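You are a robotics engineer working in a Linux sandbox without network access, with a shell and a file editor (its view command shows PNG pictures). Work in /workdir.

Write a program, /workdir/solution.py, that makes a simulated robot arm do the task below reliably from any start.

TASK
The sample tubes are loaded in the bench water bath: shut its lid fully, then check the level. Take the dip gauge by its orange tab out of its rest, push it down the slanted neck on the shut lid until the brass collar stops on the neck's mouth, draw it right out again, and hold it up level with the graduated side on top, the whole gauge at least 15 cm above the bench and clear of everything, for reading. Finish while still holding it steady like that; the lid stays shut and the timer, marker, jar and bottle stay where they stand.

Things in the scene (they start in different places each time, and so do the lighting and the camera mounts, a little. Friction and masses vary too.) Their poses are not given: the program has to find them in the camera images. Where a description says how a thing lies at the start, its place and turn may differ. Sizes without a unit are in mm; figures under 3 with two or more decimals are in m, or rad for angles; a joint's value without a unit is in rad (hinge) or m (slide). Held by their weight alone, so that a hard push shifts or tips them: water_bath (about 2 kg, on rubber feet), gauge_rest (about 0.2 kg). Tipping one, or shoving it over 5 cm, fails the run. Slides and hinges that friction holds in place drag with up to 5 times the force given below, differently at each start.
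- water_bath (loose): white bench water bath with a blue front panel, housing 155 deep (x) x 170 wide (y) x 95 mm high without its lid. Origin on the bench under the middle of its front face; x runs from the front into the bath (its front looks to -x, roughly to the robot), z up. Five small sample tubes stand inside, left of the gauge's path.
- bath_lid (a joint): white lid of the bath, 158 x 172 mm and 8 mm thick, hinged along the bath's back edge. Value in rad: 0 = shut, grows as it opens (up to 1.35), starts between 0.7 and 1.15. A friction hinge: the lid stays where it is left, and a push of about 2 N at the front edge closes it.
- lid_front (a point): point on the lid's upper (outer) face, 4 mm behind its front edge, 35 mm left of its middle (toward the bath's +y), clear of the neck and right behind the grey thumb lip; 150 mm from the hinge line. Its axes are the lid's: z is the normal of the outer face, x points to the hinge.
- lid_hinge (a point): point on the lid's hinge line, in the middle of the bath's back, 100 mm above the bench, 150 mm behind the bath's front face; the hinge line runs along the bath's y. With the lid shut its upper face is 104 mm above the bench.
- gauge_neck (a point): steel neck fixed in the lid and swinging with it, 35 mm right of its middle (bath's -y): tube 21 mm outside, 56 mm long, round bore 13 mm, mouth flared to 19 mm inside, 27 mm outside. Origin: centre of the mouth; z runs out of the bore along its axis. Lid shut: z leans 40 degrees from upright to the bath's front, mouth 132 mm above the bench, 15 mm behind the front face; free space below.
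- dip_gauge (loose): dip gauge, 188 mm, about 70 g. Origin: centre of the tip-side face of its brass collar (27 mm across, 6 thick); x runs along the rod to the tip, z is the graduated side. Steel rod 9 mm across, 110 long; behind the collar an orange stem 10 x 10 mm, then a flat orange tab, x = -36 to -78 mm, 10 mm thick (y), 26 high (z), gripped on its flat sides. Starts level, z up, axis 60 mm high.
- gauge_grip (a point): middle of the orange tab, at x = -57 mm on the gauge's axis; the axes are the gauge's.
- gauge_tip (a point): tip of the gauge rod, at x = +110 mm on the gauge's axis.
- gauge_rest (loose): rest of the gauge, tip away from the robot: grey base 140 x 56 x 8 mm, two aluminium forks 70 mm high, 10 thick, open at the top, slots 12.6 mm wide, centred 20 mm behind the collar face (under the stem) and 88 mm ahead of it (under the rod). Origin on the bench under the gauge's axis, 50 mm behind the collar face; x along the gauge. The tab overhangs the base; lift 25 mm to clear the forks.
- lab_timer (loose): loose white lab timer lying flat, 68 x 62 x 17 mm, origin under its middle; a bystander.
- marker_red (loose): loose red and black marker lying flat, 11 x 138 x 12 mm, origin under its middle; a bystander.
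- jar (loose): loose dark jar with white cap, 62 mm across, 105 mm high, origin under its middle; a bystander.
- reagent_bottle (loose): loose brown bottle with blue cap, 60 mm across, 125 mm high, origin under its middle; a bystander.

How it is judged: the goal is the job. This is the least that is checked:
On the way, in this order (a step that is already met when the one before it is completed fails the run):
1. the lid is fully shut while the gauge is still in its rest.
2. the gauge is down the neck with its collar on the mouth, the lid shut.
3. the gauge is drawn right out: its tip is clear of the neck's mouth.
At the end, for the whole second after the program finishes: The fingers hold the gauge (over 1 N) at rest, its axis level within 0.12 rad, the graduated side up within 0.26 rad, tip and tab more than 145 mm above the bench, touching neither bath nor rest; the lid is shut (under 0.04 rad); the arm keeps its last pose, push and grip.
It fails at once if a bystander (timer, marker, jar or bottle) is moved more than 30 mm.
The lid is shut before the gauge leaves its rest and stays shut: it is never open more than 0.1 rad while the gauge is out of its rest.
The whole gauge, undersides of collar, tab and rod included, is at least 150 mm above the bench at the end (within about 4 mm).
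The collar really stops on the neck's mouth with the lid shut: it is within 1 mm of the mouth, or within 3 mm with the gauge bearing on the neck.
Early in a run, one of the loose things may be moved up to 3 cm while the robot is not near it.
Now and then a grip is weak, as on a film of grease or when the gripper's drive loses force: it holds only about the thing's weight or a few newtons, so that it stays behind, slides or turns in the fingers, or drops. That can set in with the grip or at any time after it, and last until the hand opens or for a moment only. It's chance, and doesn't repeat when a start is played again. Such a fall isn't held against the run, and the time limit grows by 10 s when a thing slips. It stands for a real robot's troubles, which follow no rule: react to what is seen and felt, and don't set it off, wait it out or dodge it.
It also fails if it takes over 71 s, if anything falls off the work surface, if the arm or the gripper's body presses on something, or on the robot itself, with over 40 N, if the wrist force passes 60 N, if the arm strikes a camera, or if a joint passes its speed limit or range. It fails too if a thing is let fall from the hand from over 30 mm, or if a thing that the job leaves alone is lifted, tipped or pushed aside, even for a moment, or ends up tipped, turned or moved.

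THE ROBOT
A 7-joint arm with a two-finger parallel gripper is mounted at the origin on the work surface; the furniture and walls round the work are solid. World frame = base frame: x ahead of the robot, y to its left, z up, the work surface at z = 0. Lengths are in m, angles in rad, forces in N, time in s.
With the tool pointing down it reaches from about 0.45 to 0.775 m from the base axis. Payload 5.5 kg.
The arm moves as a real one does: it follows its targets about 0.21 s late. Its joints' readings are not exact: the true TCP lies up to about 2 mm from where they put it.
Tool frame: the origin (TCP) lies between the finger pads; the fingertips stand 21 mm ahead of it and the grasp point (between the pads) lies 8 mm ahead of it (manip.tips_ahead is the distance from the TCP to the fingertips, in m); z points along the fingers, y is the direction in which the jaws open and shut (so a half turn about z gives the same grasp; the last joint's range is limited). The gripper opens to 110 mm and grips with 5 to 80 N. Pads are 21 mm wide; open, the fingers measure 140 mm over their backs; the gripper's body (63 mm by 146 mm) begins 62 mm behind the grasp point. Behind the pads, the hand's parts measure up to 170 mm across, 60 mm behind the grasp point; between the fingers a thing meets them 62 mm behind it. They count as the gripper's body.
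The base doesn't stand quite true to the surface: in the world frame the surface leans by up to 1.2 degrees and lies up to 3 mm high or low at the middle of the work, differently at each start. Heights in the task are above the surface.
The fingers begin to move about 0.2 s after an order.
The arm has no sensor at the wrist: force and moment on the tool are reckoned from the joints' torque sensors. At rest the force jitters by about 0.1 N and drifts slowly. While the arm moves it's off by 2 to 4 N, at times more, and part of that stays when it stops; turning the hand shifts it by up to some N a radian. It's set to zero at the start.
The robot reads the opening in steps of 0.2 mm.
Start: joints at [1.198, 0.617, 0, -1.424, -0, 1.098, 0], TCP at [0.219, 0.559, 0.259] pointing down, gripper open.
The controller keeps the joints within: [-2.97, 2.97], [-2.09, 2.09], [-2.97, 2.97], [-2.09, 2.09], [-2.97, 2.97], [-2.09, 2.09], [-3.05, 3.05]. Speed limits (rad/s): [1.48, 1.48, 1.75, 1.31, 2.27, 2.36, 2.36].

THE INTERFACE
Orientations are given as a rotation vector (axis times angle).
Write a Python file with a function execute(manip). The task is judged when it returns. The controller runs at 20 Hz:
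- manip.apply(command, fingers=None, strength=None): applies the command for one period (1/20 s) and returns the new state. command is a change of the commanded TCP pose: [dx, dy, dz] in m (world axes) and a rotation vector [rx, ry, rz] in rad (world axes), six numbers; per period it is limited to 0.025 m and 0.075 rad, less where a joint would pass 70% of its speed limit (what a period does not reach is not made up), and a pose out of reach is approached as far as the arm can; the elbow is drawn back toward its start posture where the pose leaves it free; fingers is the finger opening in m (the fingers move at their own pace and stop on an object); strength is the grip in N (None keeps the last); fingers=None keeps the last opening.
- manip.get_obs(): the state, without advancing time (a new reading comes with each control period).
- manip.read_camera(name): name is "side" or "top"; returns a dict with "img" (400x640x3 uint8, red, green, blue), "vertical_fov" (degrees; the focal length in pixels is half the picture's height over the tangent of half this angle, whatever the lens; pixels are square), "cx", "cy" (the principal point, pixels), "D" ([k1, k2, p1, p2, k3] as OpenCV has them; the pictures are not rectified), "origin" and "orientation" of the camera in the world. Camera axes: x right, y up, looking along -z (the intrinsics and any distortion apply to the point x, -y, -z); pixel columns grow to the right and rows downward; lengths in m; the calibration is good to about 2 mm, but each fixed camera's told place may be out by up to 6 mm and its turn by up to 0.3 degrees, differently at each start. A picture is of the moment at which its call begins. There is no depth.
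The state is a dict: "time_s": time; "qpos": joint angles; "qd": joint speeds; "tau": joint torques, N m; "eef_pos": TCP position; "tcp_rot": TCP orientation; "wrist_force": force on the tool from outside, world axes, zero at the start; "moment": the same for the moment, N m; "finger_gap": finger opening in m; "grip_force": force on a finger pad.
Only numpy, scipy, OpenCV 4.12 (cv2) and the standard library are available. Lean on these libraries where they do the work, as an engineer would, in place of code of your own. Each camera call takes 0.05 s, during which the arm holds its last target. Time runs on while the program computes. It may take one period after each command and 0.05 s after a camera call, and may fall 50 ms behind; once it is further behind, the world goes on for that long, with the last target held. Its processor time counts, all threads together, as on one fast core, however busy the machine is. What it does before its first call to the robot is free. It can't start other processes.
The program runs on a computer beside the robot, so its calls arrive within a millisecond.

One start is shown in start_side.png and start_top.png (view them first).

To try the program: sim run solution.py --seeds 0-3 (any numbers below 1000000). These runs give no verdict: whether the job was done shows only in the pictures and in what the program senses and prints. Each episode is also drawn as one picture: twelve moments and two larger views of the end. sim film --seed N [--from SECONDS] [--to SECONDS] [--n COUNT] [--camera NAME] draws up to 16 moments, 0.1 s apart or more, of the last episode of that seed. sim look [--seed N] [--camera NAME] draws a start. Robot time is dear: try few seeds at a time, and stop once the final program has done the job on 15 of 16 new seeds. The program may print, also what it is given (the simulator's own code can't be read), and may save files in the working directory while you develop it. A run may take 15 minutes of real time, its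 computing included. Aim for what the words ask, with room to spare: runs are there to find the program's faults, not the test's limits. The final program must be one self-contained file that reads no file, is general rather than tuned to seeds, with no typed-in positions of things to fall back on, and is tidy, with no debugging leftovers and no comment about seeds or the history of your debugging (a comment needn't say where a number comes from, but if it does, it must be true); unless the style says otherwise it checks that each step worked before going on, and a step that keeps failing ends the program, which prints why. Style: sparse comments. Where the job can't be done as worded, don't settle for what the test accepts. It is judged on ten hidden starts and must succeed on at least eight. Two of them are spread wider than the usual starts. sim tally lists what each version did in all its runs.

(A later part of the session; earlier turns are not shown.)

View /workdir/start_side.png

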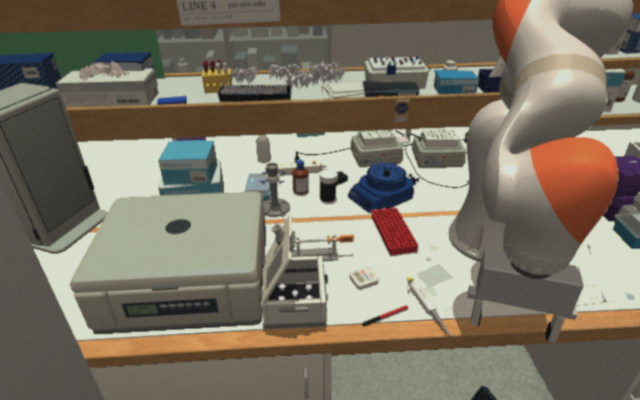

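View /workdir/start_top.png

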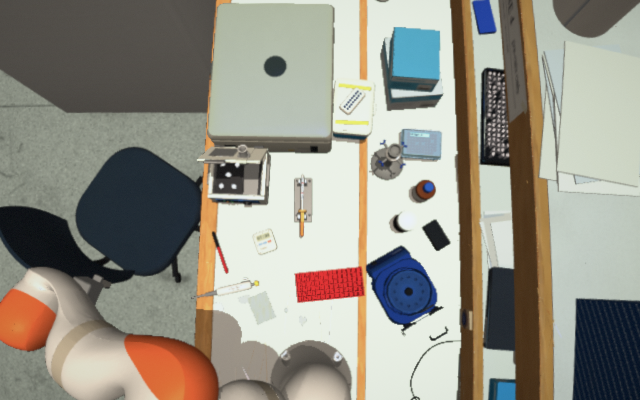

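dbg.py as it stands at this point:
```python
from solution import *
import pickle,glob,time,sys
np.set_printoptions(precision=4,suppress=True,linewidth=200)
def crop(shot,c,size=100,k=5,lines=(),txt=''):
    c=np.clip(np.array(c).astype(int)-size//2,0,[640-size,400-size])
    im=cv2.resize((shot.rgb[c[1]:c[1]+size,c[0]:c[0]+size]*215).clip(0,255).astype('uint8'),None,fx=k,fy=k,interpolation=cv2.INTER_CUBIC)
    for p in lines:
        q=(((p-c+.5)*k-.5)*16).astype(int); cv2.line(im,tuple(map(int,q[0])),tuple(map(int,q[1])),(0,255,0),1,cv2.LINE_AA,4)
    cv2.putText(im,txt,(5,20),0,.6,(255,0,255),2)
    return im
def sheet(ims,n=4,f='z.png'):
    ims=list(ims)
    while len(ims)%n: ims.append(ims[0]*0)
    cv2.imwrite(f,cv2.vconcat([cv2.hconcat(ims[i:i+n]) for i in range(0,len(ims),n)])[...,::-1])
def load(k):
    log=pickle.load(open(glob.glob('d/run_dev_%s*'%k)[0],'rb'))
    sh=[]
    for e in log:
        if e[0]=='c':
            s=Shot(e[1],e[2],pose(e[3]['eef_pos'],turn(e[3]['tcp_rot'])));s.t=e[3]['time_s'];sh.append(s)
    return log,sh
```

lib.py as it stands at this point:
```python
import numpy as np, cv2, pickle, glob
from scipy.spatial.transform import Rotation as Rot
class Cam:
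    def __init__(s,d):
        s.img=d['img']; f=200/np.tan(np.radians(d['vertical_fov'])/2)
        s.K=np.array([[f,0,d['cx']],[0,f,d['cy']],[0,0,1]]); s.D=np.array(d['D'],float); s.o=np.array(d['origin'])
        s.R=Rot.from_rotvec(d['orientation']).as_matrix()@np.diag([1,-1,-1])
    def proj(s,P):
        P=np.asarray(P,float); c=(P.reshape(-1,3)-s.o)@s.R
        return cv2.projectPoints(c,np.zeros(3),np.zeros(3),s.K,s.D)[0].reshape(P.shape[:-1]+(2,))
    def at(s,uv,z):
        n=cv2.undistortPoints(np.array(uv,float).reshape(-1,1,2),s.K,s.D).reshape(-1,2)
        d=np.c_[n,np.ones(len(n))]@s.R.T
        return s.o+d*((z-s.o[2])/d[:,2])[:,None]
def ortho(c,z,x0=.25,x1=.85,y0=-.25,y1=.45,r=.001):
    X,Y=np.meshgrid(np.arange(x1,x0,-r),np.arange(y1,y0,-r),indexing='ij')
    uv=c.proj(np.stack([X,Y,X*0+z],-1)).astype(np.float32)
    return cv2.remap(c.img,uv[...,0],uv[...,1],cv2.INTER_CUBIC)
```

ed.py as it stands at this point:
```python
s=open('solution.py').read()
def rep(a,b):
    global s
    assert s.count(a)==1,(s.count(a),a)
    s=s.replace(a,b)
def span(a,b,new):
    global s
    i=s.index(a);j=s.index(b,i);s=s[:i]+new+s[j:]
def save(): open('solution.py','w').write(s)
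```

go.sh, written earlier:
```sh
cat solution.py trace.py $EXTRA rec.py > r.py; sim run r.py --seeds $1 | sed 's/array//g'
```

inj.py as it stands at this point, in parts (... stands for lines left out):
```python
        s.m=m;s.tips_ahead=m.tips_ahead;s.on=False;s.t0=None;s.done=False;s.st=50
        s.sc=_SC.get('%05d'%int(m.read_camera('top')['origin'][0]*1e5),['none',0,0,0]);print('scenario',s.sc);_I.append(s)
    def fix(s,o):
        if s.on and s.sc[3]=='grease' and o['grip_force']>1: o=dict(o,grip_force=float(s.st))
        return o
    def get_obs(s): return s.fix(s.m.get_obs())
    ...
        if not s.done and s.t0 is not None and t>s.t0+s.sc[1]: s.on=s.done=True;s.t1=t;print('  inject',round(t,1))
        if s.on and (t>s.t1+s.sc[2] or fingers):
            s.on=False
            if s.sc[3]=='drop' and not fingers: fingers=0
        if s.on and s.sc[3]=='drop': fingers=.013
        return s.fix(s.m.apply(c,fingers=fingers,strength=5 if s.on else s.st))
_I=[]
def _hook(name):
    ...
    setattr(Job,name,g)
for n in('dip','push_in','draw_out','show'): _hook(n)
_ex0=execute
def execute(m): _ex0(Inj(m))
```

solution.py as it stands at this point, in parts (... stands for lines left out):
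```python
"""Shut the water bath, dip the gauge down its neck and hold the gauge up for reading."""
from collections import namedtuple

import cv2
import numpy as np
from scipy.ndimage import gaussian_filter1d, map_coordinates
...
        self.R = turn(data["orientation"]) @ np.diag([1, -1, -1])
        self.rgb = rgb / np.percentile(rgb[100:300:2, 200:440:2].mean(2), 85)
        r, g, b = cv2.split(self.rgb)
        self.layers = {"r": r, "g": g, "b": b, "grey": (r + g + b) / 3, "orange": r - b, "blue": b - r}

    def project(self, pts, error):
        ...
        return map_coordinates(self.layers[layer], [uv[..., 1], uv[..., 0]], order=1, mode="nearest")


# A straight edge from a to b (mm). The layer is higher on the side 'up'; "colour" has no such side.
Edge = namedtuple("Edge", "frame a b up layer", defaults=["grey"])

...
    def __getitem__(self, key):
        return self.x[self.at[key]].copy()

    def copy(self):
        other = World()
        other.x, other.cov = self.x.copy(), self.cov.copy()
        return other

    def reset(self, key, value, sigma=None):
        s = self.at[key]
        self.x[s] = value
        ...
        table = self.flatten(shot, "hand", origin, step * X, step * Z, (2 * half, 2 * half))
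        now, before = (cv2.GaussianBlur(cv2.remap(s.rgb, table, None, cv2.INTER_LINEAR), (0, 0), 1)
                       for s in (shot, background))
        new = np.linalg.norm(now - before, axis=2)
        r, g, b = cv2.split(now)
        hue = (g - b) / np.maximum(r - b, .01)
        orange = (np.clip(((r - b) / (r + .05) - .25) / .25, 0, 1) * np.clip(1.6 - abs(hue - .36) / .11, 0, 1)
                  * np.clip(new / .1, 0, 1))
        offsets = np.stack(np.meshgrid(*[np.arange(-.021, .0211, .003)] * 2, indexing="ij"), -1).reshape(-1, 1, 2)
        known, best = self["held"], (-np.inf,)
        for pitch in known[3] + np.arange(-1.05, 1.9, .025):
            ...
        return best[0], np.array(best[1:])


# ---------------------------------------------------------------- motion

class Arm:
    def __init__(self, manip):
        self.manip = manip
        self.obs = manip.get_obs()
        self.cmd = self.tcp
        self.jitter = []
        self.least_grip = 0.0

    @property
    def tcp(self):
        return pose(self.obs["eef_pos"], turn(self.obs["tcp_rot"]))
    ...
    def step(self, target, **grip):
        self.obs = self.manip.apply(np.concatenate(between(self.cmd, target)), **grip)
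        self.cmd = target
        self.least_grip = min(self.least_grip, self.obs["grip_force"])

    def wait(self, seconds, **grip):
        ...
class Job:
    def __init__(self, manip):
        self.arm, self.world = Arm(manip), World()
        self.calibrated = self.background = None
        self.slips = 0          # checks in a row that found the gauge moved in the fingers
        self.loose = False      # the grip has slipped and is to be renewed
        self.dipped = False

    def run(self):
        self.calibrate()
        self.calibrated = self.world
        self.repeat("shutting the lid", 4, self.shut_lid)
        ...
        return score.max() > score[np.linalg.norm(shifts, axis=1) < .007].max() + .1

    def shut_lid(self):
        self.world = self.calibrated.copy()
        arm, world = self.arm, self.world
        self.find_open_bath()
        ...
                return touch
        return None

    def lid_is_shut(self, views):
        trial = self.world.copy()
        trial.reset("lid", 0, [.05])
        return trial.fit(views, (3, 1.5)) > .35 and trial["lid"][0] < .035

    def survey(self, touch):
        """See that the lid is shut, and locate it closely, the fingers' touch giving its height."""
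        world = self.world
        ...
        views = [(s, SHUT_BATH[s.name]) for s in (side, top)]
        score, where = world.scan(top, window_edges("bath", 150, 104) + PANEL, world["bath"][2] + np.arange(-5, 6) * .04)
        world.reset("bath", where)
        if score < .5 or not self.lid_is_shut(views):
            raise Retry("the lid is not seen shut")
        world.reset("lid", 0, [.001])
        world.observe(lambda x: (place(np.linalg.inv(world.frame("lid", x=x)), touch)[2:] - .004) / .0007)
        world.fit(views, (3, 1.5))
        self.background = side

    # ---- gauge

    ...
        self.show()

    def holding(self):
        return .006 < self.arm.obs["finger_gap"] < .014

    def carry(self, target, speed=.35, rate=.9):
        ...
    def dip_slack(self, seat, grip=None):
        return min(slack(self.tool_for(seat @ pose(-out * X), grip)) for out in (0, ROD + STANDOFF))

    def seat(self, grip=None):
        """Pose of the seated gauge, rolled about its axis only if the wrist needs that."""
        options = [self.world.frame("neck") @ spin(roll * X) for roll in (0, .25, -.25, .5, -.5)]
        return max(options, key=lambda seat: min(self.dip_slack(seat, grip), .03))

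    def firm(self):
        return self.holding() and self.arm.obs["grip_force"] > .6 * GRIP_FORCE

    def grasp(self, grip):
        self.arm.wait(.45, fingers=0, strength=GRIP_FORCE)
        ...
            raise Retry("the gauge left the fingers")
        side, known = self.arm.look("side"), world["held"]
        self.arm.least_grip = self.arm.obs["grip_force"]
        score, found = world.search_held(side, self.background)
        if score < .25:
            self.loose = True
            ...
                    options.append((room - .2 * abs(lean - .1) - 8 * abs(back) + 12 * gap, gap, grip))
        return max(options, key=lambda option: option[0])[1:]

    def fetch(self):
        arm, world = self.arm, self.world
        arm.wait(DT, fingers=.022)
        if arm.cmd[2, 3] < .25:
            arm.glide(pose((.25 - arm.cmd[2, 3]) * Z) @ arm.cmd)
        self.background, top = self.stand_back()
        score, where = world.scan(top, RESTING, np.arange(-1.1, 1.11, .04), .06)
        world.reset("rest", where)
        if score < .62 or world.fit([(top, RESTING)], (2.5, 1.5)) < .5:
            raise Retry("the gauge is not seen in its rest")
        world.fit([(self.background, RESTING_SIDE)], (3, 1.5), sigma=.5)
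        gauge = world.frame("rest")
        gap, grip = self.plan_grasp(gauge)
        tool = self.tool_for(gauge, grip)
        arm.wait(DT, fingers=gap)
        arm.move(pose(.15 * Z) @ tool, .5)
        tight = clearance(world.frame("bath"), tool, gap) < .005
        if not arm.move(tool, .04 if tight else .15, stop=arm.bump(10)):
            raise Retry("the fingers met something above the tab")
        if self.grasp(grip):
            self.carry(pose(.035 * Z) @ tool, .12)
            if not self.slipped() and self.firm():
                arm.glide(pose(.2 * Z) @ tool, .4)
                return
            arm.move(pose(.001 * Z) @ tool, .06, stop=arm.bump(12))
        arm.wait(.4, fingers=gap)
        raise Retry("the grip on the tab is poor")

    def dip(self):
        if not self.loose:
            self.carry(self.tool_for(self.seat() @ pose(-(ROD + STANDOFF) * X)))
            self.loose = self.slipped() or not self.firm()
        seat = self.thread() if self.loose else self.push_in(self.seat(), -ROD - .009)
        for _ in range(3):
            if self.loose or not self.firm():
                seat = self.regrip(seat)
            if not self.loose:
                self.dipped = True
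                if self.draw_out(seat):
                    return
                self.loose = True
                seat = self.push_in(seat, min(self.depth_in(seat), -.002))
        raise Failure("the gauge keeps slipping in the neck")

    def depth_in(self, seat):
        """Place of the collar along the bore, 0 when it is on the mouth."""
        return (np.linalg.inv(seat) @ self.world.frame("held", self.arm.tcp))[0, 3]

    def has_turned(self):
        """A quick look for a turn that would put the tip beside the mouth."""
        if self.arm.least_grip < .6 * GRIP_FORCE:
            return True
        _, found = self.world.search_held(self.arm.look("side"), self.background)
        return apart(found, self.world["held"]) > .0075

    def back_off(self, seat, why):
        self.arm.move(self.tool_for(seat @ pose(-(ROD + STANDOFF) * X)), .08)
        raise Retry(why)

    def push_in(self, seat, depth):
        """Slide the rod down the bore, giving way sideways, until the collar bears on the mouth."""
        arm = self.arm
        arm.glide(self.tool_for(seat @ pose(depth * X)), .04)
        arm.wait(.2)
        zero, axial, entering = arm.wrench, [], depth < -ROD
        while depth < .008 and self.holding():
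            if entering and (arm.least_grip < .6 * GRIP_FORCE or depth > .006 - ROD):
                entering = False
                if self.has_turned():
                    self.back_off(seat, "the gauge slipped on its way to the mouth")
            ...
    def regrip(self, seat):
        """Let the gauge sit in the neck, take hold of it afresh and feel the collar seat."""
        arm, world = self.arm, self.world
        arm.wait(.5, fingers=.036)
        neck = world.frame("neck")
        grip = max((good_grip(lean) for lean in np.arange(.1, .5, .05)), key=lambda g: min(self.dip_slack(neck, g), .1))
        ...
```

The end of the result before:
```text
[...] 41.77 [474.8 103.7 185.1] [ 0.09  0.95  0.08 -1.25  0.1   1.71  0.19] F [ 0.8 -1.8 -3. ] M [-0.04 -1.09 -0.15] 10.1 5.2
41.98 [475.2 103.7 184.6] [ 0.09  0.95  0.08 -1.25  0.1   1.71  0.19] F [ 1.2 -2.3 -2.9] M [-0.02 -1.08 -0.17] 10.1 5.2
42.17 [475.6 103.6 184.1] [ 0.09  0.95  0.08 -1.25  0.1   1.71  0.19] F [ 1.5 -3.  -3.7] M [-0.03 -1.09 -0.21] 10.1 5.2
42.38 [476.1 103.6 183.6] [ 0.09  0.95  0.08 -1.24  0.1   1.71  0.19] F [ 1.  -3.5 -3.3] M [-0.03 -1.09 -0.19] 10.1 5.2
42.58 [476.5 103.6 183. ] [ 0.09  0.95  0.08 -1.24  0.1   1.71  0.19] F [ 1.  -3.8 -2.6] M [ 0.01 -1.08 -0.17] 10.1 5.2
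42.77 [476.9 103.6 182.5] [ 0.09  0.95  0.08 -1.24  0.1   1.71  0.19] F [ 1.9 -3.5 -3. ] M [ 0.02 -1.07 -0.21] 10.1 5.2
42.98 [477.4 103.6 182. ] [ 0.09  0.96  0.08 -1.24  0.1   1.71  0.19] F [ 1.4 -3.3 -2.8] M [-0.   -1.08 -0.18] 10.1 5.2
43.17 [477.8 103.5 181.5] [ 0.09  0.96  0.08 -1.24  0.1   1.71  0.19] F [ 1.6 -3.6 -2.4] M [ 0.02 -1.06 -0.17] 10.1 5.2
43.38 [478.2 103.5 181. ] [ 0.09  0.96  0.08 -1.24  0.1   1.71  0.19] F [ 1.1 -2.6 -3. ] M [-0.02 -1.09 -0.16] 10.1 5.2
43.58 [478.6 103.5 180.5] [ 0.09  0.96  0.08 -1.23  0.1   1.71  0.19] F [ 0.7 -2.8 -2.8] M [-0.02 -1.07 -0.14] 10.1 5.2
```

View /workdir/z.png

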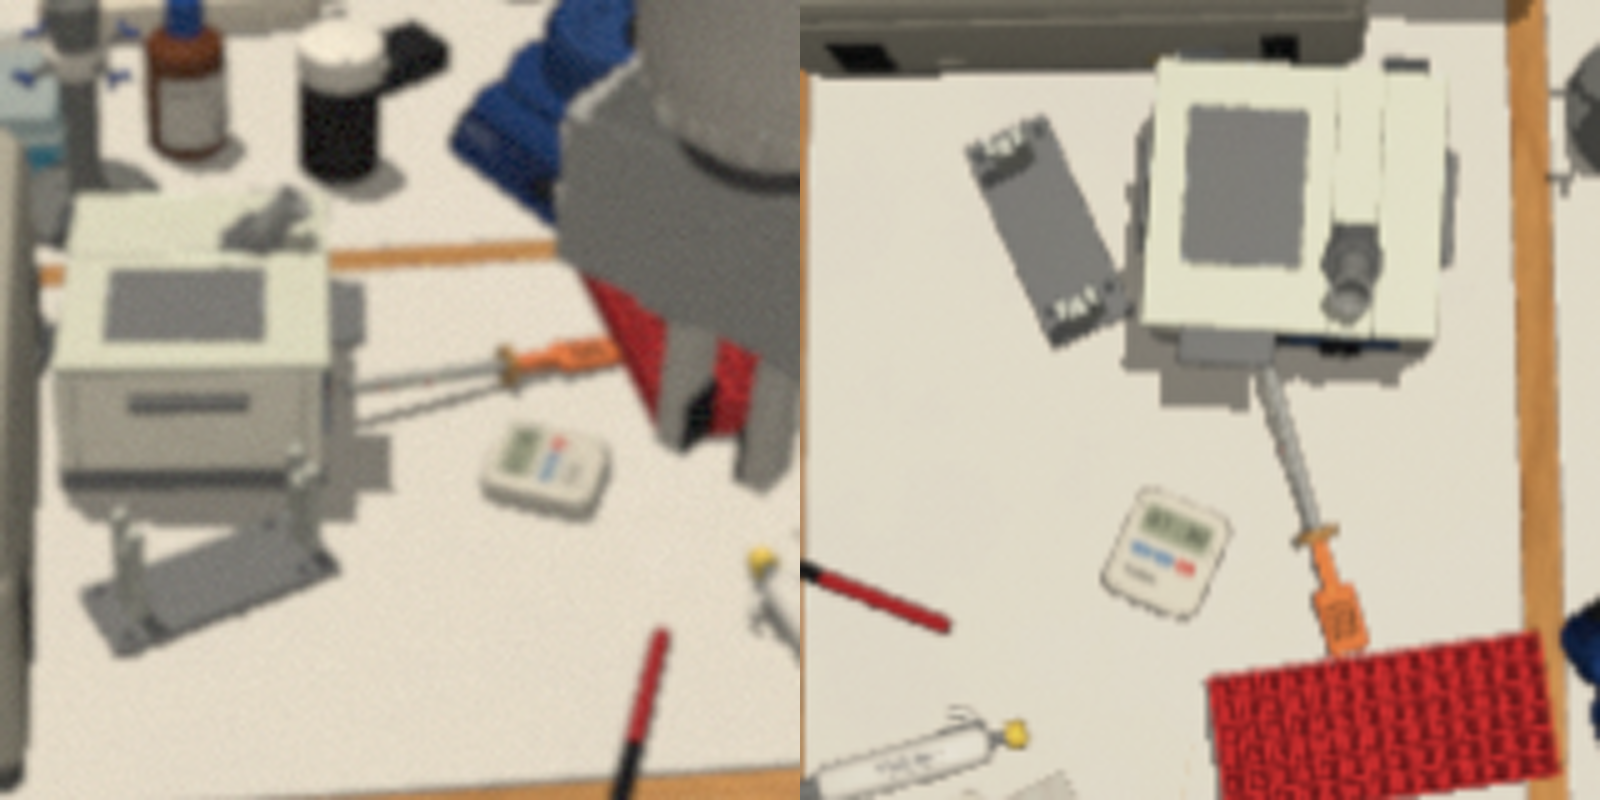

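```bash
cd /workdir; cat > t16.py <<'E'
from dbg import *
ims=[]
def strip(w,s,frame):
    t=w.flatten(s,frame,np.array([-.09,-.02,0]),.00025*X,.00025*Y,(840,160))
    im=cv2.remap(s.rgb,t,None,cv2.INTER_CUBIC).transpose(1,0,2)
    red=im[...,0]-(im[...,1]+im[...,2])/2;red-=np.median(red[60:100,420:780])
    print((red[56:104,360:800].mean(0).reshape(-1,20).mean(1)*100).round().astype(int))
    return np.hstack([(im*200).clip(0,255),np.dstack([(128+red*600).clip(0,255)]*3)]).astype('uint8')
for k in('33885','31044','34750','32383','30439'):
    log,sh=load(k);w=World();T=[s for s in sh if s.name=='top'][2]
    w.reset('rest',w.scan(T,RESTING,np.arange(-1.1,1.11,.04),.06)[1]);w.fit([(T,RESTING)],(2.5,1.5));ims.append(strip(w,T,'rest'))
log,sh=load('36216');T=sh[-1];w=World();c=w.pixels(T,'bench',np.array([[.48,.06,.05]]))[0].astype(int)-80
from lib import Cam
C=Cam([e for e in log if e[0]=='c'][-1][2]);p=C.at([c+np.array([1315-800,535])/5,c+np.array([1268-800,372])/5],.015);print(p)
d=p[1]-p[0];T.tcp=pose(p[0],turn(np.arctan2(d[1],d[0])*Z));ims.append(strip(w,T,'hand'))
sheet(ims,1)
E
python3 t16.py
```

View /workdir/z.png

```text
[ 6 -2 -2 -2 -2 -2 -1  0  0  3  9  0  0  0  0  3  9  1  0 -1  0  0]
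[ 4 -1 -1 -1 -1 -1 -1  0 -1  2  7  0  0  0 -1  1  7  0 -1  0  0  0]
[ 2 -4 -4 -4 -3 -4 -2  0  0  4  9  1  0  0  0  3  7  1  0 -1 -3 -2]
[10  2  1  2  2  2  0 -1 -2  2  8  0 -1 -1 -2  2  9 -1 -2  0  0 -1]
[ 1 -2 -2 -2 -2 -2 -1  0  0  3  6  0  0  0  0  3  5  1  0 -1  0  1]
[[ 0.4006 -0.0044  0.015 ]
 [ 0.5007  0.0226  0.015 ]]
[25  4  0  1  0  0  0  0  0  1  1  2  1  1  1  0  1  1  1  0  0 -1]
```

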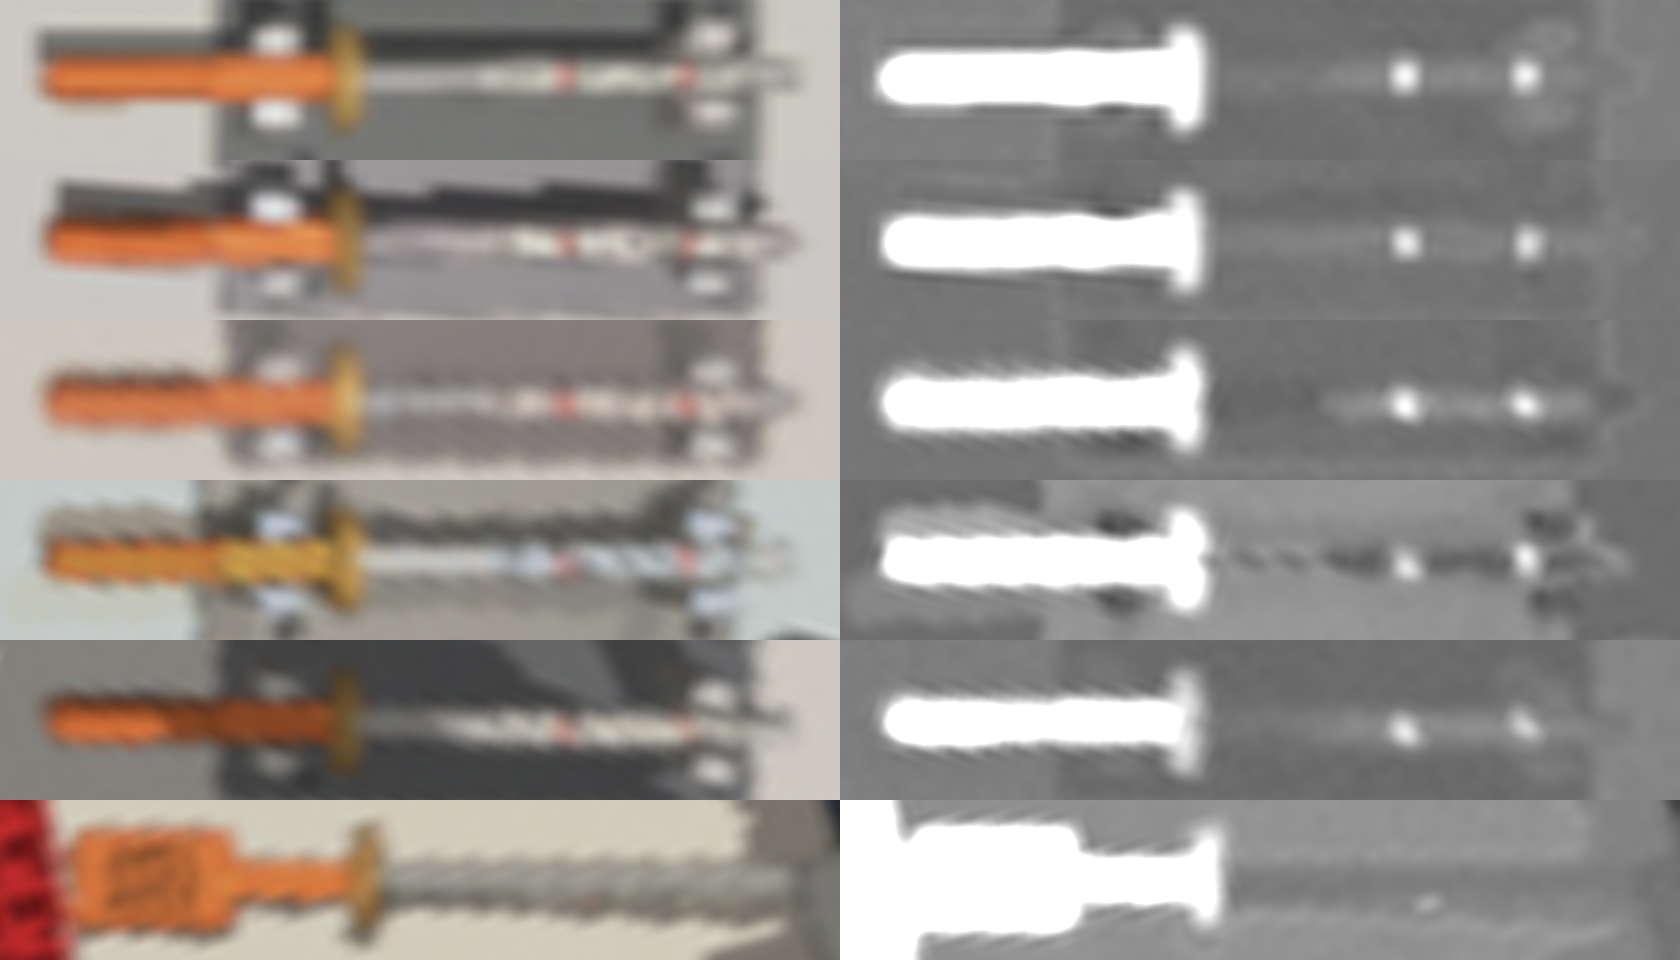

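```bash
cd /workdir; cat > e4.py <<'E'
from ed import *
rep("from collections import namedtuple\n","from collections import namedtuple\nfrom copy import copy, deepcopy\n")
span("    def copy(self):","    def reset(self, key","")
rep("self.calibrated.copy()","deepcopy(self.calibrated)")
span("    def lid_is_shut","    def survey",'''    def lid_angle(self, views):
        """The lid's opening if it is nearly shut, else None."""
        trial = deepcopy(self.world)
        trial.reset("lid", 0, [.05])
        return trial["lid"][0] if trial.fit(views, (3, 1.5)) > .35 else None

''')
rep('''        if score < .5 or not self.lid_is_shut(views):
''','''        angle = self.lid_angle(views)
        if score < .5 or angle is None or angle > .04:
''')
rep('''        world.fit(views, (3, 1.5))
        self.background = side
''','''        world.fit(views, (3, 1.5))
        self.backdrop = {"side": side, "top": top}
''')
rep("self.calibrated = self.background = None","self.calibrated = None\n        self.backdrop = {}      # pictures of the bench without the arm")
import ed
ed.s=ed.s.replace("world.search_held(side, self.background)",'world.search_held(side, self.backdrop["side"])').replace('self.arm.look("side"), self.background)','self.arm.look("side"), self.backdrop["side"])')
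rep('''        new = np.linalg.norm(now - before, axis=2)
        r, g, b = cv2.split(now)
        hue = (g - b) / np.maximum(r - b, .01)
        orange = (np.clip(((r - b) / (r + .05) - .25) / .25, 0, 1) * np.clip(1.6 - abs(hue - .36) / .11, 0, 1)
                  * np.clip(new / .1, 0, 1))
''','''        new, orange = np.linalg.norm(now - before, axis=2), fresh_orange(now, before)
''')
rep('''# A straight edge''','''def fresh_orange(now, before):
    """0 to 1: has the tab's colour, and was not there before."""
    r, g, b = cv2.split(now)
    hue = (g - b) / np.maximum(r - b, .01)
    return (np.clip(((r - b) / (r + .05) - .25) / .25, 0, 1) * np.clip(1.6 - abs(hue - .38) / .12, 0, 1)
            * np.clip(np.linalg.norm(now - before, axis=2) / .1, 0, 1))


# A straight edge''')
rep('''"blue": b - r}''','''"blue": b - r,
                       "red": r - (g + b) / 2}''')
rep('''

# ---------------------------------------------------------------- motion''','''
    def search_lying(self, shot, background, height):
        """Score and pose of the gauge lying loose with its axis about this high above the bench."""
        step, corner = .003, np.array([.22, -.3, height])
        table = self.flatten(shot, "bench", corner, step * X, step * Y, (180, 220))
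        now, before = (cv2.remap(s.rgb, table, None, cv2.INTER_LINEAR) for s in (shot, background))
        _, _, stats, centres = cv2.connectedComponentsWithStats((fresh_orange(now, before) > .4).astype(np.uint8))
        best = (-np.inf, None)
        for (j, i), area in zip(centres[1:], stats[1:, cv2.CC_STAT_AREA]):
            for yaw in np.arange(3) * 2 * np.pi / 3 if 30 < area < 400 else ():
                # An imagined hand on its side puts the plane between its pads on the bench.
                blob = self.frame("bench") @ pose(corner + step * np.array([i, j, 0]), turn(yaw * Z))
                trial, view, back = deepcopy(self), copy(shot), copy(background)
                view.tcp = back.tcp = blob @ spin(np.pi / 2 * X) @ pose(-GRASP_AHEAD * Z)
                trial.reset("held", good_grip(0))
                score, found = trial.search_held(view, back)
                if score > best[0]:
                    trial.reset("held", found)
                    trial.fit([(view, held_edges(trial, view))], (2, 1.2), sigma=.45)
                    best = score, trial.frame("held", view.tcp) @ spin(-np.pi / 2 * X)
        return best

    def marks_show(self, shot):
        """Whether the two red marks of the held gauge's scale face the camera."""
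        gauge = self.frame("held", shot.tcp)
        across = unit(np.cross(gauge[:3, 0], shot.origin - gauge[:3, 3]))
        shifts = MM * np.array([x * gauge[:3, 0] + y * across for x in range(-5, 6) for y in range(-4, 5)])
        line = place(gauge, MM * np.array([42, 52, 62, 72, 82, 92])[:, None] * X)
        red = shot.sample("red", shot.project(line[:, None] + shifts, self[shot.name])).reshape(2, 3, -1)
        return (red[:, 1] - np.maximum(red[:, 0], red[:, 2])).min(0).max() > .045


# ---------------------------------------------------------------- motion''')
rep("return .006 < self.arm.obs[\"finger_gap\"] < .014","return .006 < self.arm.obs[\"finger_gap\"] < .03")
span("    def seat(","    def firm(",'''    def seat(self, grip=None):
        """Pose of the seated gauge, rolled about its axis only if the wrist needs that."""
        neck, bath = self.world.frame("neck"), self.world.frame("bath")
        options = [neck @ spin(s * roll * X) for roll in np.arange(0, 1.6, .25) for s in (1, -1)]
        return max(options, key=lambda seat: min(self.dip_slack(seat, grip), .03,
                                                 5 * clearance(bath, self.tool_for(seat, grip), .03)))

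''')
span("    def fetch(","    def dip(",'''    def fetch(self):
        arm, world = self.arm, self.world
        arm.wait(DT, fingers=.036 if self.loose else .022)
        if arm.cmd[2, 3] < .25:
            arm.glide(pose((.25 - arm.cmd[2, 3]) * Z) @ arm.cmd)
        side, top = self.stand_back()
        self.backdrop["side"] = side
        score, where = world.scan(top, RESTING, np.arange(-1.1, 1.11, .04), .06)
        world.reset("rest", where)
        if score > .66 and world.fit([(top, RESTING)], (2.5, 1.5)) > .5:
            world.fit([(side, RESTING_SIDE)], (3, 1.5), sigma=.5)
            gauge = world.frame("rest")
            gap, grip = self.plan_grasp(gauge)
            self.take(self.tool_for(gauge, grip), gap, grip)
        else:
            self.take(*self.plan_pick_up(top))

    def plan_pick_up(self, top):
        """Tool pose, finger gap and grip for a gauge that has fallen and lies on its side."""
        world = self.world
        bath, floor = world.frame("bath"), 0
        score, gauge = world.search_lying(top, self.backdrop["top"], .012)
        if score > .7:
            x, y, _ = place(np.linalg.inv(bath) @ gauge, -TAB * X)
            if 0 < x < .175 and abs(y) < .1:
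                floor = .104
                score, gauge = world.search_lying(top, self.backdrop["top"], floor + .012)
        if score < .7:
            raise Retry("the gauge is not seen in its rest or on the bench")
        options = []
        for lean in np.arange(-.6, .61, .05):
            for roll in (0, .15, -.15, .3, -.3):
                lowest = .013 * np.cos(lean) + .0105 * abs(np.sin(lean)) + .028 * abs(roll)
                grip = good_grip(lean) + np.r_[(lowest - .009) * np.array([np.sin(lean), 0, np.cos(lean)]), 0]
                tool = self.tool_for(gauge @ spin(roll * X), grip)
                room = min(slack(tool) / .02, slack(pose(.04 * Z) @ tool) / .02, clearance(bath, tool, .042) / .002, 1)
                options.append((room - .3 * abs(lean - .1) - abs(roll), tool, .042, grip))
        room, *plan = max(options, key=lambda option: option[0])
        if room < -.5:
            raise Failure("the gauge has fallen where the hand cannot get at it")
        return plan

    def take(self, tool, gap, grip):
        arm = self.arm
        arm.wait(DT, fingers=gap)
        arm.move(pose((.22 - min(tool[2, 3], .12)) * Z) @ tool, .5)
        tight = clearance(self.world.frame("bath"), tool, gap) < .005
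        arm.glide(pose(.03 * Z) @ tool, .05 if tight and tool[2, 3] < .11 else .2, stop=arm.bump(12))
        fallen = gap > .04
        if not arm.move(tool, .012 if fallen else .06, stop=arm.bump(8)):
            arm.move(pose(.001 * Z) @ arm.cmd)
            if not fallen:
                raise Retry("the fingers met something above the tab")
            tool = arm.cmd
        if self.grasp(grip):
            self.carry(pose((.08 if fallen else .035) * Z) @ tool, .12)
            if fallen:
                self.slipped()
                self.slips = 0
            if (fallen or not self.slipped()) and self.firm():
                arm.glide(pose((.27 - tool[2, 3]) * Z) @ tool, .4)
                return
            arm.move(pose(.001 * Z) @ tool, .06, stop=arm.bump(12))
        arm.wait(.4, fingers=gap)
        self.open = True
        raise Retry("the grip on the tab is poor")

''')
rep('''        return .006 < self.arm.obs["finger_gap"] < .03''','''        return .006 < self.arm.obs["finger_gap"] < .03 and not self.arm.open''')
rep("        self.open = True\n","")
rep("        self.least_grip = 0.0\n","        self.least_grip = 0.0\n        self.open = True\n")
rep('''        self.least_grip = min(self.least_grip''','''        self.open = grip.get("fingers", self.open) > 0
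        self.least_grip = min(self.least_grip''')
rep("arm.wait(DT, fingers=.036 if self.loose else .022)","if not arm.open:\n            arm.wait(DT, fingers=.022)")
rep("arm.wait(.5, fingers=.036)","arm.wait(.5, fingers=.042)")
rep("while depth < .008 and self.holding():","while depth < (.008 if self.firm() else .001) and self.holding():")
span("    def show(","def execute",'''    def hold_level(self, roll):
        """Bring the gauge level over the bench, rolled about its axis; False if it will not stay so."""
        arm, world = self.arm, self.world
        neck = world.frame("neck")
        facing = turn(heading(neck) * Z)

        def level(ahead):
            where = [neck[0, 3], .1 - .08 * roll if roll else neck[1, 3], height] + ahead * facing[:, 0]
            return self.tool_for(pose(where, facing @ turn(roll * X)))

        for _ in range(3):
            height = .26 if world["held"][3] < .5 and not roll else .34
            self.carry(level(max(np.arange(-.04, .3, .02), key=lambda ahead: min(slack(level(ahead)), .15))))
            moved = self.slipped()
            if self.slips > 1 or not self.firm():
                break
            if not moved and abs(world.frame("held", arm.tcp)[2, 0]) < .05:
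                before = world["held"]
                arm.wait(.5)
                steady = arm.least_grip > .6 * GRIP_FORCE
                if not self.slipped() and steady and apart(before, world["held"]) < .004:
                    return True
                self.slips += 1
        return False

    def show(self):
        """Hold the gauge up for reading, the graduated side on top."""
        arm = self.arm
        by_edges = arm.obs["finger_gap"] > .018
        for roll in (np.pi / 2, -np.pi / 2) if by_edges else (0,):
            if roll < 0:
                arm.glide(hand_pose([.52, .1, .34], 0, 0))
            if not self.hold_level(roll):
                self.loose = True
                raise Retry("the gauge does not stay level in the fingers")
            if not self.fell or self.world.marks_show(arm.look("top" if by_edges else "side")):
                break
        else:
            raise Failure("the graduated side cannot be brought to the top")
        if (self.lid_angle([(arm.look("side"), SHUT_BATH["side"])]) or 0) > .035:
            self.dipped = False
            raise Retry("the lid has come up")


''')
rep("        self.dipped = False\n\n","        self.dipped = False\n        self.fell = False\n\n")
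rep('''            self.take(*self.plan_pick_up(top))''','''            self.fell = True
            self.take(*self.plan_pick_up(top))''')
rep("        fallen = gap > .04\n","        fallen = self.fell\n")
rep('''            world.fit([(side, RESTING_SIDE)], (3, 1.5), sigma=.5)
''','''            world.fit([(side, RESTING_SIDE)], (3, 1.5), sigma=.5)
''')
save()
E
python3 e4.py; python3 - <<'E'
s=open('inj.py').read()
s=s.replace("        return s.fix(s.m.apply(","""        if s.on and s.sc[3]=='limp':
            g=s.m.get_obs()['grip_force'];s.c=getattr(s,'c',.0090)
            if t>s.t1+.3 and round(t*20)%5==0 and g>s.sc[4]: s.c+=.00006 if g>4.5 else .00001
            fingers=s.c
            if round(t*20)%10==0: print('   limp',round(t,1),round(s.c*1e3,2),round(g,2))
        return s.fix(s.m.apply(""").replace("s.sc[3]=='drop' and not","s.sc[3] in('drop','limp') and not").replace("s.sc[3]=='grease' and o['grip_force']>1","s.sc[3] in('grease','limp') and o['grip_force']>.1")
open('inj.py','w').write(s)
E
cat >> trace.py <<'E'
_wrap(World,'search_lying',lambda s,a,r:(round(float(r[0]),2),None if r[1] is None else (r[1][:3,3],r[1][:3,0],r[1][:3,2])))
_wrap(World,'marks_show',lambda s,a,r:bool(r))
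_wrap(Job,'lid_angle',lambda s,a,r:str(r)[:6])
E
cat > inj.json <<'E'
{"35733":["dip",0.3,99,"limp",1.5],"34361":["show",1.2,0.6,"drop"],"36216":["dip",1.0,0.6,"drop"]}
E
EXTRA=inj.py sh go.sh 1,4,6 | grep -v -e "fit ('[br]" -e press_down
```

```text
seed 1: ran (61.52 s, 0.72 s of it while the program computed)
  peaks (forces smoothed over 0.04 s; joint_speed as a share of its limit): {'wrist_N': 17.85, 'joint_speed': 0.62}
  printed:
    scenario ['dip', 1.0, 0.6, 'drop']
      17.2 lid_angle -0.015
      17.4 plan_grasp ((0.016, ([0.   , 0.   , 0.008, 0.1  ])), ([0.5643, 0.1386, 0.4157]), 'clear 6.3')
      21.9 grasp (True, 0.1)
      22.8 slipped (False, 1.47, ([ 0.0015, -0.    ,  0.0075,  0.0827]), 50)
      inject 24.6
    25.6 s, dipping and showing the gauge: the gauge left the fingers
      28.1 plan_grasp ((0.032, ([ 0.0058,  0.    ,  0.0097, -0.28  ])), ([0.3915, 0.021 , 0.8731]), 'clear 67.3')
      33.3 grasp (False, -0.28)
    33.7 s, dipping and showing the gauge: the grip on the tab is poor
      36.9 plan_grasp ((0.032, ([ 0.0058,  0.    ,  0.0097, -0.28  ])), ([0.3915, 0.0213, 0.8701]), 'clear 67.6')
      42.1 grasp (False, -0.28)
    42.5 s, dipping and showing the gauge: the grip on the tab is poor
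      45.7 plan_grasp ((0.032, ([ 0.0058,  0.    ,  0.0097, -0.28  ])), ([0.3915, 0.0212, 0.8689]), 'clear 67.8')
      50.9 grasp (False, -0.28)
    51.3 s, dipping and showing the gauge: the grip on the tab is poor
      54.5 plan_grasp ((0.032, ([ 0.0058,  0.    ,  0.0097, -0.28  ])), ([0.3914, 0.0211, 0.8707]), 'clear 67.8')
      59.7 grasp (False, -0.28)
    60.1 s, dipping and showing the gauge: the grip on the tab is poor
    Stopped: dipping and showing the gauge failed 5 times
    log /workdir/d/run_dev_36216.pkl t 60.2167
seed 4: ran (43.64 s, 0.44 s of it while the program computed)
  peaks (forces smoothed over 0.04 s; joint_speed as a share of its limit): {'wrist_N': 14.65, 'joint_speed': 0.62}
  printed:
    scenario ['dip', 0.3, 99, 'limp', 1.5]
      15.6 lid_angle 0.0043
      15.8 plan_grasp ((0.032, ([0.   , 0.   , 0.008, 0.1  ])), ([ 0.5332, -0.0164,  0.3931]), 'clear 128.8')
      20.7 grasp (True, 0.1)
      21.6 slipped (False, 1.81, ([0.0006, 0.    , 0.0085, 0.1076]), 50)
      inject 22.7
       limp 23.0 9.0 5.0
       limp 23.5 9.12 5.0
       limp 24.0 9.24 5.0
      24.3 slipped (False, 1.64, ([-0.    , -0.    ,  0.0077,  0.1038]), 50)
       limp 24.5 9.36 5.0
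       limp 25.0 9.48 5.0
       limp 25.5 9.6 5.0
       limp 26.0 9.72 5.0
       limp 26.5 9.84 5.0
       limp 27.0 9.91 3.7
       limp 27.5 9.93 2.97
       limp 28.0 9.95 2.23
       limp 28.5 9.96 1.48
       limp 29.0 9.96 1.48
       limp 29.5 9.96 1.48
       limp 30.0 9.96 1.48
       limp 30.5 9.96 1.48
       limp 31.0 9.96 1.48
       limp 31.5 9.96 1.48
       limp 32.0 9.96 1.47
       limp 32.5 9.96 1.49
       limp 33.0 9.97 1.55
       limp 33.5 9.97 1.41
      33.9 push_in ('yield', ([ 0.4381, -1.9435]), 'depth 7.2', ([ 0.3 ,  1.11,  0.06, -0.94,  0.08,  1.86,  0.19]))
      35.5 grasp (True, 0.1)
      37.9 push_in ('yield', ([-0.3311, -0.2716]), 'depth -0.8', ([ 0.3 ,  1.09,  0.06, -0.96,  0.08,  1.86,  0.19]))
      41.6 slipped (False, 1.85, ([0.0004, 0.    , 0.0083, 0.0828]), 50)
      42.1 slipped (False, 1.83, ([0.0003, 0.    , 0.0087, 0.0692]), 50)
      42.2 lid_angle -0.001
      42.2 run DONE
    log /workdir/d/run_dev_35733.pkl t 42.3417
seed 6: ran (66.98 s, 0.93 s of it while the program computed)
  peaks (forces smoothed over 0.04 s; joint_speed as a share of its limit): {'wrist_N': 18.63, 'joint_speed': 0.63}
  printed:
    scenario ['show', 1.2, 0.6, 'drop']
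      16.2 lid_angle -0.004
      16.4 plan_grasp ((0.032, ([0.   , 0.   , 0.008, 0.1  ])), ([0.506 , 0.0502, 0.2285]), 'clear 82.9')
      20.9 grasp (True, 0.1)
      21.9 slipped (False, 1.82, ([0.0008, 0.    , 0.0081, 0.1055]), 50)
      24.6 slipped (False, 1.76, ([0.0007, 0.    , 0.0084, 0.0992]), 50)
      32.7 push_in ('yield', ([-1.609 , -0.3709]), 'depth 0.0', ([ 0.25,  1.1 ,  0.06, -0.94,  0.08,  1.87,  0.18]))
      inject 35.6
    36.4 s, dipping and showing the gauge: the gauge is not seen in the hand
    36.6 s, dipping and showing the gauge: the gauge left the fingers
      38.3 fit ('held', 0.27, ([-0.0017,  0.    ,  0.0028,  1.2192]), ([-0.]))
      38.3 fit ('held', 0.45, ([-0.    , -0.    ,  0.0075, -0.0278]), ([-0.]))
      38.3 search_lying (0.93, (([0.3555, 0.1464, 0.0165]), ([-0.9942, -0.1074,  0.0036]), ([0.0035, 0.0007, 1.    ])))
      48.7 grasp (True, 0.1)
      50.2 slipped (False, 1.42, ([ 0.0001, -0.    ,  0.0131,  0.1042]), 50)
      56.6 slipped (False, 1.58, ([ 0.0004, -0.    ,  0.013 ,  0.0973]), 50)
      57.1 slipped (False, 1.61, ([ 0.0005, -0.    ,  0.0131,  0.0937]), 50)
      57.2 marks_show False
      62.7 slipped (True, 1.42, ([-0.0001, -0.    ,  0.0188, -0.0333]), 50)
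      64.9 slipped (False, 1.77, ([ 0.0018, -0.    ,  0.0188, -0.0324]), 50)
      65.4 slipped (False, 1.84, ([ 0.0019, -0.    ,  0.0189, -0.031 ]), 50)
      65.5 marks_show True
      65.5 lid_angle -0.005
      65.5 run DONE
    log /workdir/d/run_dev_34361.pkl t 65.6833
seed 1 drawn, picture: /workdir/pics/film_42_1.png
seed 4 drawn, picture: /workdir/pics/film_42_4.png
seed 6 drawn, picture: /workdir/pics/film_42_6.png
3 run
```

View /workdir/pics/film_42_6.png

```bash
cd /workdir; cat > e5.py <<'E'
from ed import *
rep('''        world.reset("rest", where)
        if score > .66 and world.fit([(top, RESTING)], (2.5, 1.5)) > .5:
''','''        in_place = self.rest is None or (abs(where - self.rest) < [.035, .035, .35]).all()
        world.reset("rest", where)
        if score > .62 and in_place and world.fit([(top, RESTING)], (2.5, 1.5)) > .5:
            self.rest, self.fell = where, False
''')
rep("        self.fell = False\n\n","        self.fell = False\n        self.rest = None        # where the rest was last seen\n\n")
rep("arm.glide(pose(.03 * Z) @ tool, .05 if tight and tool[2, 3] < .11 else .2, stop=arm.bump(12))\n        fallen = self.fell\n",
"fallen = self.fell\n        arm.glide(pose((.018 if fallen else .05) * Z) @ tool, .2, stop=arm.bump(12))\n")
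rep(".012 if fallen else .06, stop",".012 if fallen else .03 if tight else .08, stop")
save()
E
python3 e5.py; sed -i "s/s.c=getattr(s,'c',.0090)/s.c=s.sc[4]/; /s.c+=.00006/d; s/round(t\*20)%10==0/round(t*20)%40==0/" inj.py
cat > inj.json <<'E'
{"35733":["dip",0.3,99,"limp",0.00997],"32588":["show",1.2,99,"limp",0.009965],"31044":["dip",0.0,0.9,"limp",0.00997],"36216":["dip",1.0,0.6,"drop"]}
E
EXTRA=inj.py sh go.sh 1,3,4,7 | grep -v -e "fit ('[br]" -e press_down -e plan_grasp
```

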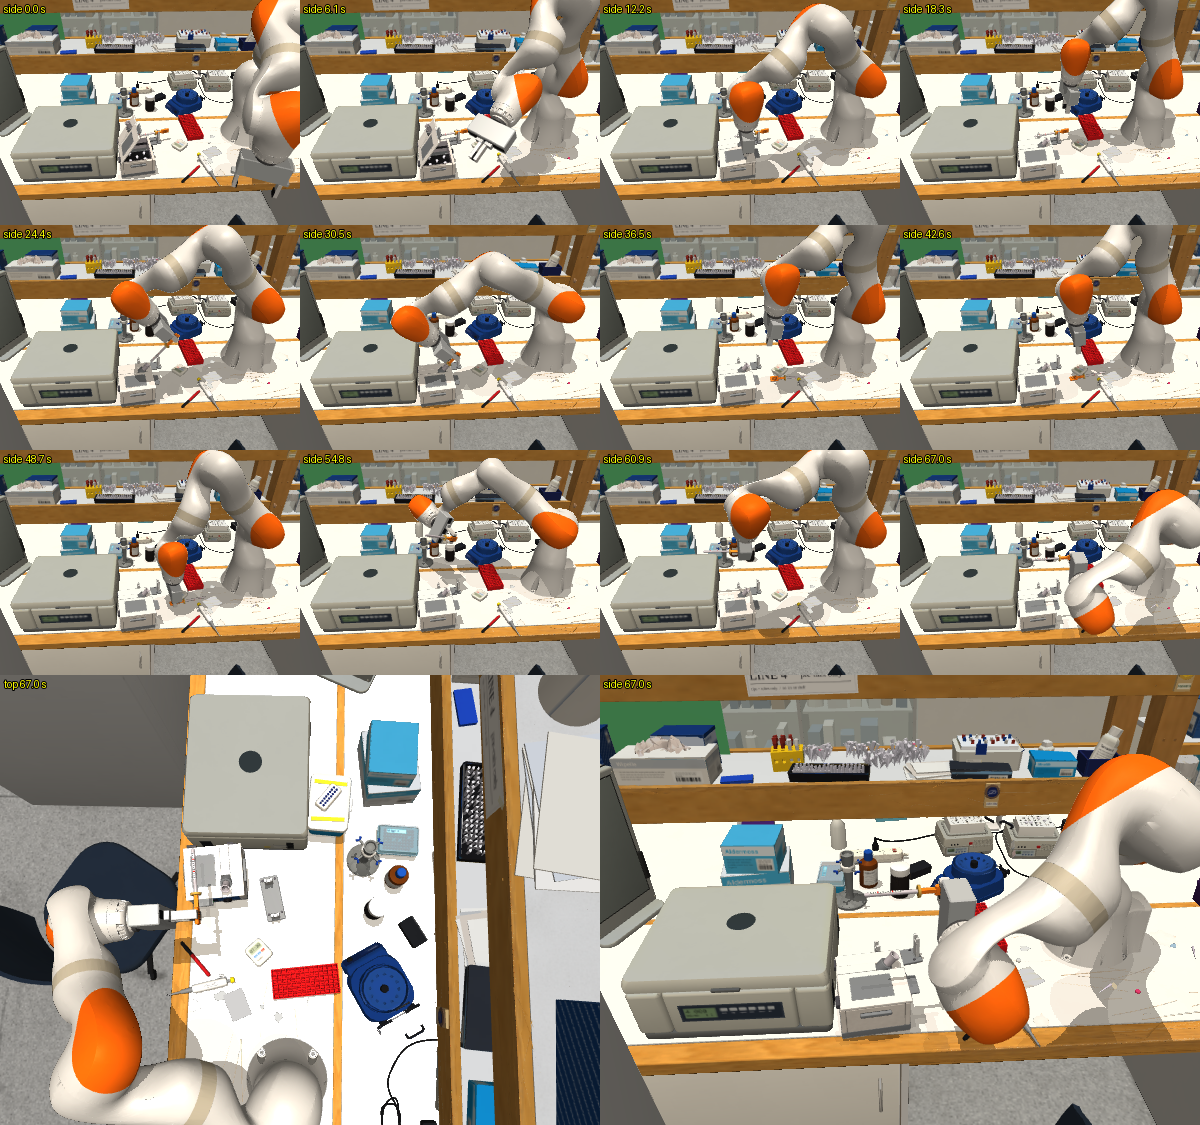

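```text
seed 1: ran (64.08 s, 0.57 s of it while the program computed)
  peaks (forces smoothed over 0.04 s; joint_speed as a share of its limit): {'wrist_N': 17.85, 'joint_speed': 0.62}
  printed:
    scenario ['dip', 1.0, 0.6, 'drop']
      17.2 lid_angle -0.016
      21.8 grasp (True, 0.1)
      22.7 slipped (False, 1.51, ([ 0.0014, -0.    ,  0.0075,  0.083 ]), 50)
      inject 24.5
    25.6 s, dipping and showing the gauge: the gauge left the fingers
      28.0 fit ('held', 0.27, ([-0.0017,  0.    , -0.0011,  1.2389]), ([-0.0001]))
      28.0 fit ('held', 0.36, ([ 0.0078,  0.    ,  0.0091, -0.8592]), ([-0.0001]))
      28.0 fit ('held', 0.36, ([0.0021, 0.    , 0.0004, 1.5623]), ([-0.0001]))
      28.0 search_lying (1.58, (([ 0.4171, -0.0054,  0.0131]), ([ 0.8702,  0.4927, -0.0051]), ([ 0.0076, -0.0032,  1.    ])))
      35.2 grasp (True, -0.25)
      36.7 slipped (False, 1.79, ([-0.0036, -0.    ,  0.0142, -0.2506]), 50)
      40.7 slipped (True, 1.4, ([-0.0016, -0.    ,  0.0197, -0.0183]), 50)
      44.4 slipped (False, 1.61, ([-0.0023, -0.    ,  0.0198, -0.0204]), 50)
      52.7 push_in ('yield', ([-0.0364, -0.3655]), 'depth 2.1', ([-0.06,  1.1 ,  0.  , -0.98, -0.  ,  1.96, -0.  ]))
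      54.5 grasp (True, 0.1)
      56.9 push_in ('yield', ([0., 0.]), 'depth -0.8', ([-0.06,  1.01, -0.  , -1.13, -0.  ,  1.78, -0.  ]))
      62.0 slipped (False, 1.7, ([-0.001 , -0.    ,  0.0081,  0.0929]), 50)
      62.5 slipped (False, 1.68, ([-0.0012, -0.0001,  0.0084,  0.0851]), 50)
      62.6 marks_show True
      62.6 lid_angle -0.009
      62.6 run DONE
    log /workdir/d/run_dev_36216.pkl t 62.775
seed 3: ran (49.25 s, 0.45 s of it while the program computed)
  peaks (forces smoothed over 0.04 s; joint_speed as a share of its limit): {'wrist_N': 19.79, 'joint_speed': 0.62}
  printed:
    scenario ['dip', 0.0, 0.9, 'limp', 0.00997]
      18.0 lid_angle -0.006
      22.8 grasp (True, 0.1)
      23.8 slipped (False, 2.0, ([0.0001, 0.    , 0.0083, 0.1056]), 50)
      inject 24.5
      26.5 slipped (True, 1.2, ([ 0.0051, -0.    ,  0.0168,  1.4731]), 50)
      29.5 slipped (False, 1.72, ([ 0.0046, -0.0001,  0.0155,  1.4813]), 50)
      38.3 push_in ('yield', ([ 0.0076, -0.4437]), 'depth 0.3', ([-0.19,  0.46, -0.03, -1.9 ,  0.03,  0.76, -0.26]))
      41.2 grasp (True, 0.1)
      43.5 push_in ('yield', ([-0.0238, -0.2015]), 'depth -0.9', ([-0.11,  0.93, -0.06, -1.28, -0.08,  1.68, -0.17]))
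      47.1 slipped (False, 1.67, ([-0.0004,  0.    ,  0.0088,  0.1009]), 50)
      47.7 fit ('held', 0.45, ([-0.0002,  0.    ,  0.0091,  0.0981]), ([-0.0001]))
      47.7 slipped (False, 1.61, ([-0.0002,  0.    ,  0.0091,  0.0981]), 50)
      47.8 lid_angle -0.004
      47.8 run DONE
    log /workdir/d/run_dev_31044.pkl t 47.95
seed 4: ran (50.52 s, 0.52 s of it while the program computed)
  peaks (forces smoothed over 0.04 s; joint_speed as a share of its limit): {'wrist_N': 14.64, 'joint_speed': 0.62}
  printed:
    scenario ['dip', 0.3, 99, 'limp', 0.00997]
      15.6 lid_angle 0.0045
      20.6 grasp (True, 0.1)
      21.6 slipped (False, 1.81, ([0.0011, 0.    , 0.0084, 0.1074]), 50)
      inject 22.6
       limp 24.0 9.97 1.1
      24.3 slipped (True, 1.17, ([-0.0024, -0.    ,  0.0153,  1.1339]), 50)
       limp 26.0 9.97 1.1
      27.4 slipped (True, 1.58, ([-0.0009,  0.    ,  0.0169,  1.434 ]), 50)
       limp 28.0 9.97 1.1
      28.8 slipped (False, 1.56, ([-0.0006,  0.    ,  0.0172,  1.4353]), 50)
       limp 30.0 9.97 1.1
       limp 32.0 9.97 1.1
       limp 34.0 9.97 1.09
       limp 36.0 9.97 1.09
       limp 38.0 9.97 1.54
      39.1 push_in ('yield', ([-0.2653, -1.1055]), 'depth 7.3', ([ 0.46,  0.49, -0.05, -1.89, -0.1 ,  0.51,  0.34]))
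      42.5 grasp (True, 0.1)
      44.8 push_in ('yield', ([ 0.0261, -0.2047]), 'depth -0.9', ([ 0.3 ,  1.09,  0.06, -0.96,  0.08,  1.86,  0.19]))
      48.5 slipped (False, 1.91, ([-0.0003,  0.    ,  0.0084,  0.0849]), 50)
      49.0 slipped (False, 1.87, ([-0.0009,  0.    ,  0.0087,  0.0735]), 50)
      49.1 lid_angle -0.000
      49.1 run DONE
    log /workdir/d/run_dev_35733.pkl t 49.2167
seed 7: stopped at 71.00 s: out of time (71.0 s, 0.99 s of it while the program computed)
  peaks (forces smoothed over 0.04 s; joint_speed as a share of its limit): {'wrist_N': 15.58, 'joint_speed': 0.68}
  printed:
    scenario ['show', 1.2, 99, 'limp', 0.009965]
      16.3 lid_angle -0.004
      21.2 grasp (True, 0.1)
      22.2 slipped (False, 1.79, ([0.    , 0.    , 0.0083, 0.1031]), 50)
      24.9 slipped (False, 1.52, ([ 0.0012, -0.    ,  0.0078,  0.0968]), 50)
      32.5 push_in ('yield', ([-0.,  0.]), 'depth -0.0', ([ 0.15,  0.97,  0.12, -1.2 ,  0.17,  1.7 ,  0.32]))
      inject 35.4
       limp 36.0 9.96 1.29
      36.1 slipped (True, 1.19, ([0.0015, 0.    , 0.0093, 0.9817]), 50)
       limp 38.0 9.96 1.27
      38.8 slipped (True, 1.31, ([0.0094, 0.    , 0.0118, 2.3207]), 50)
    38.8 s, dipping and showing the gauge: the gauge does not stay level in the fingers
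       limp 40.0 9.96 1.27
      41.1 slipped (False, 1.54, ([ 0.0078, -0.0001,  0.0107,  2.305 ]), 50)
       limp 42.0 9.96 1.27
       limp 44.0 9.96 1.27
       limp 46.0 9.96 1.27
       limp 48.0 9.96 1.27
       limp 50.0 9.96 1.27
       limp 52.0 9.96 1.27
      52.3 push_in ('yield', ([-0.,  0.]), 'depth 7.2', ([ 0.44,  0.45, -0.08, -1.92, -0.06,  0.61,  0.54]))
      55.5 grasp (False, 0.1)
    55.5 s, dipping and showing the gauge: the gauge is not in the neck
      58.1 fit ('held', 0.36, ([ 0.0009, -0.    ,  0.0076,  1.2044]), ([0.0001]))
      58.1 fit ('held', 0.36, ([-0.0002, -0.    ,  0.0043,  0.0381]), ([0.0001]))
      58.1 search_lying (1.29, (([0.4111, 0.1798, 0.0168]), ([-0.9917,  0.1285, -0.0018]), ([-0.0035, -0.0127,  0.9999])))
      66.6 grasp (True, -0.15)
      68.1 slipped (False, 1.71, ([-0.003 ,  0.    ,  0.0214, -0.1577]), 47)
seed 1 drawn, picture: /workdir/pics/film_46_1.png
seed 3 drawn, picture: /workdir/pics/film_46_3.png
seed 4 drawn, picture: /workdir/pics/film_46_4.png
seed 7 drawn, picture: /workdir/pics/film_46_7.png
4 run
```

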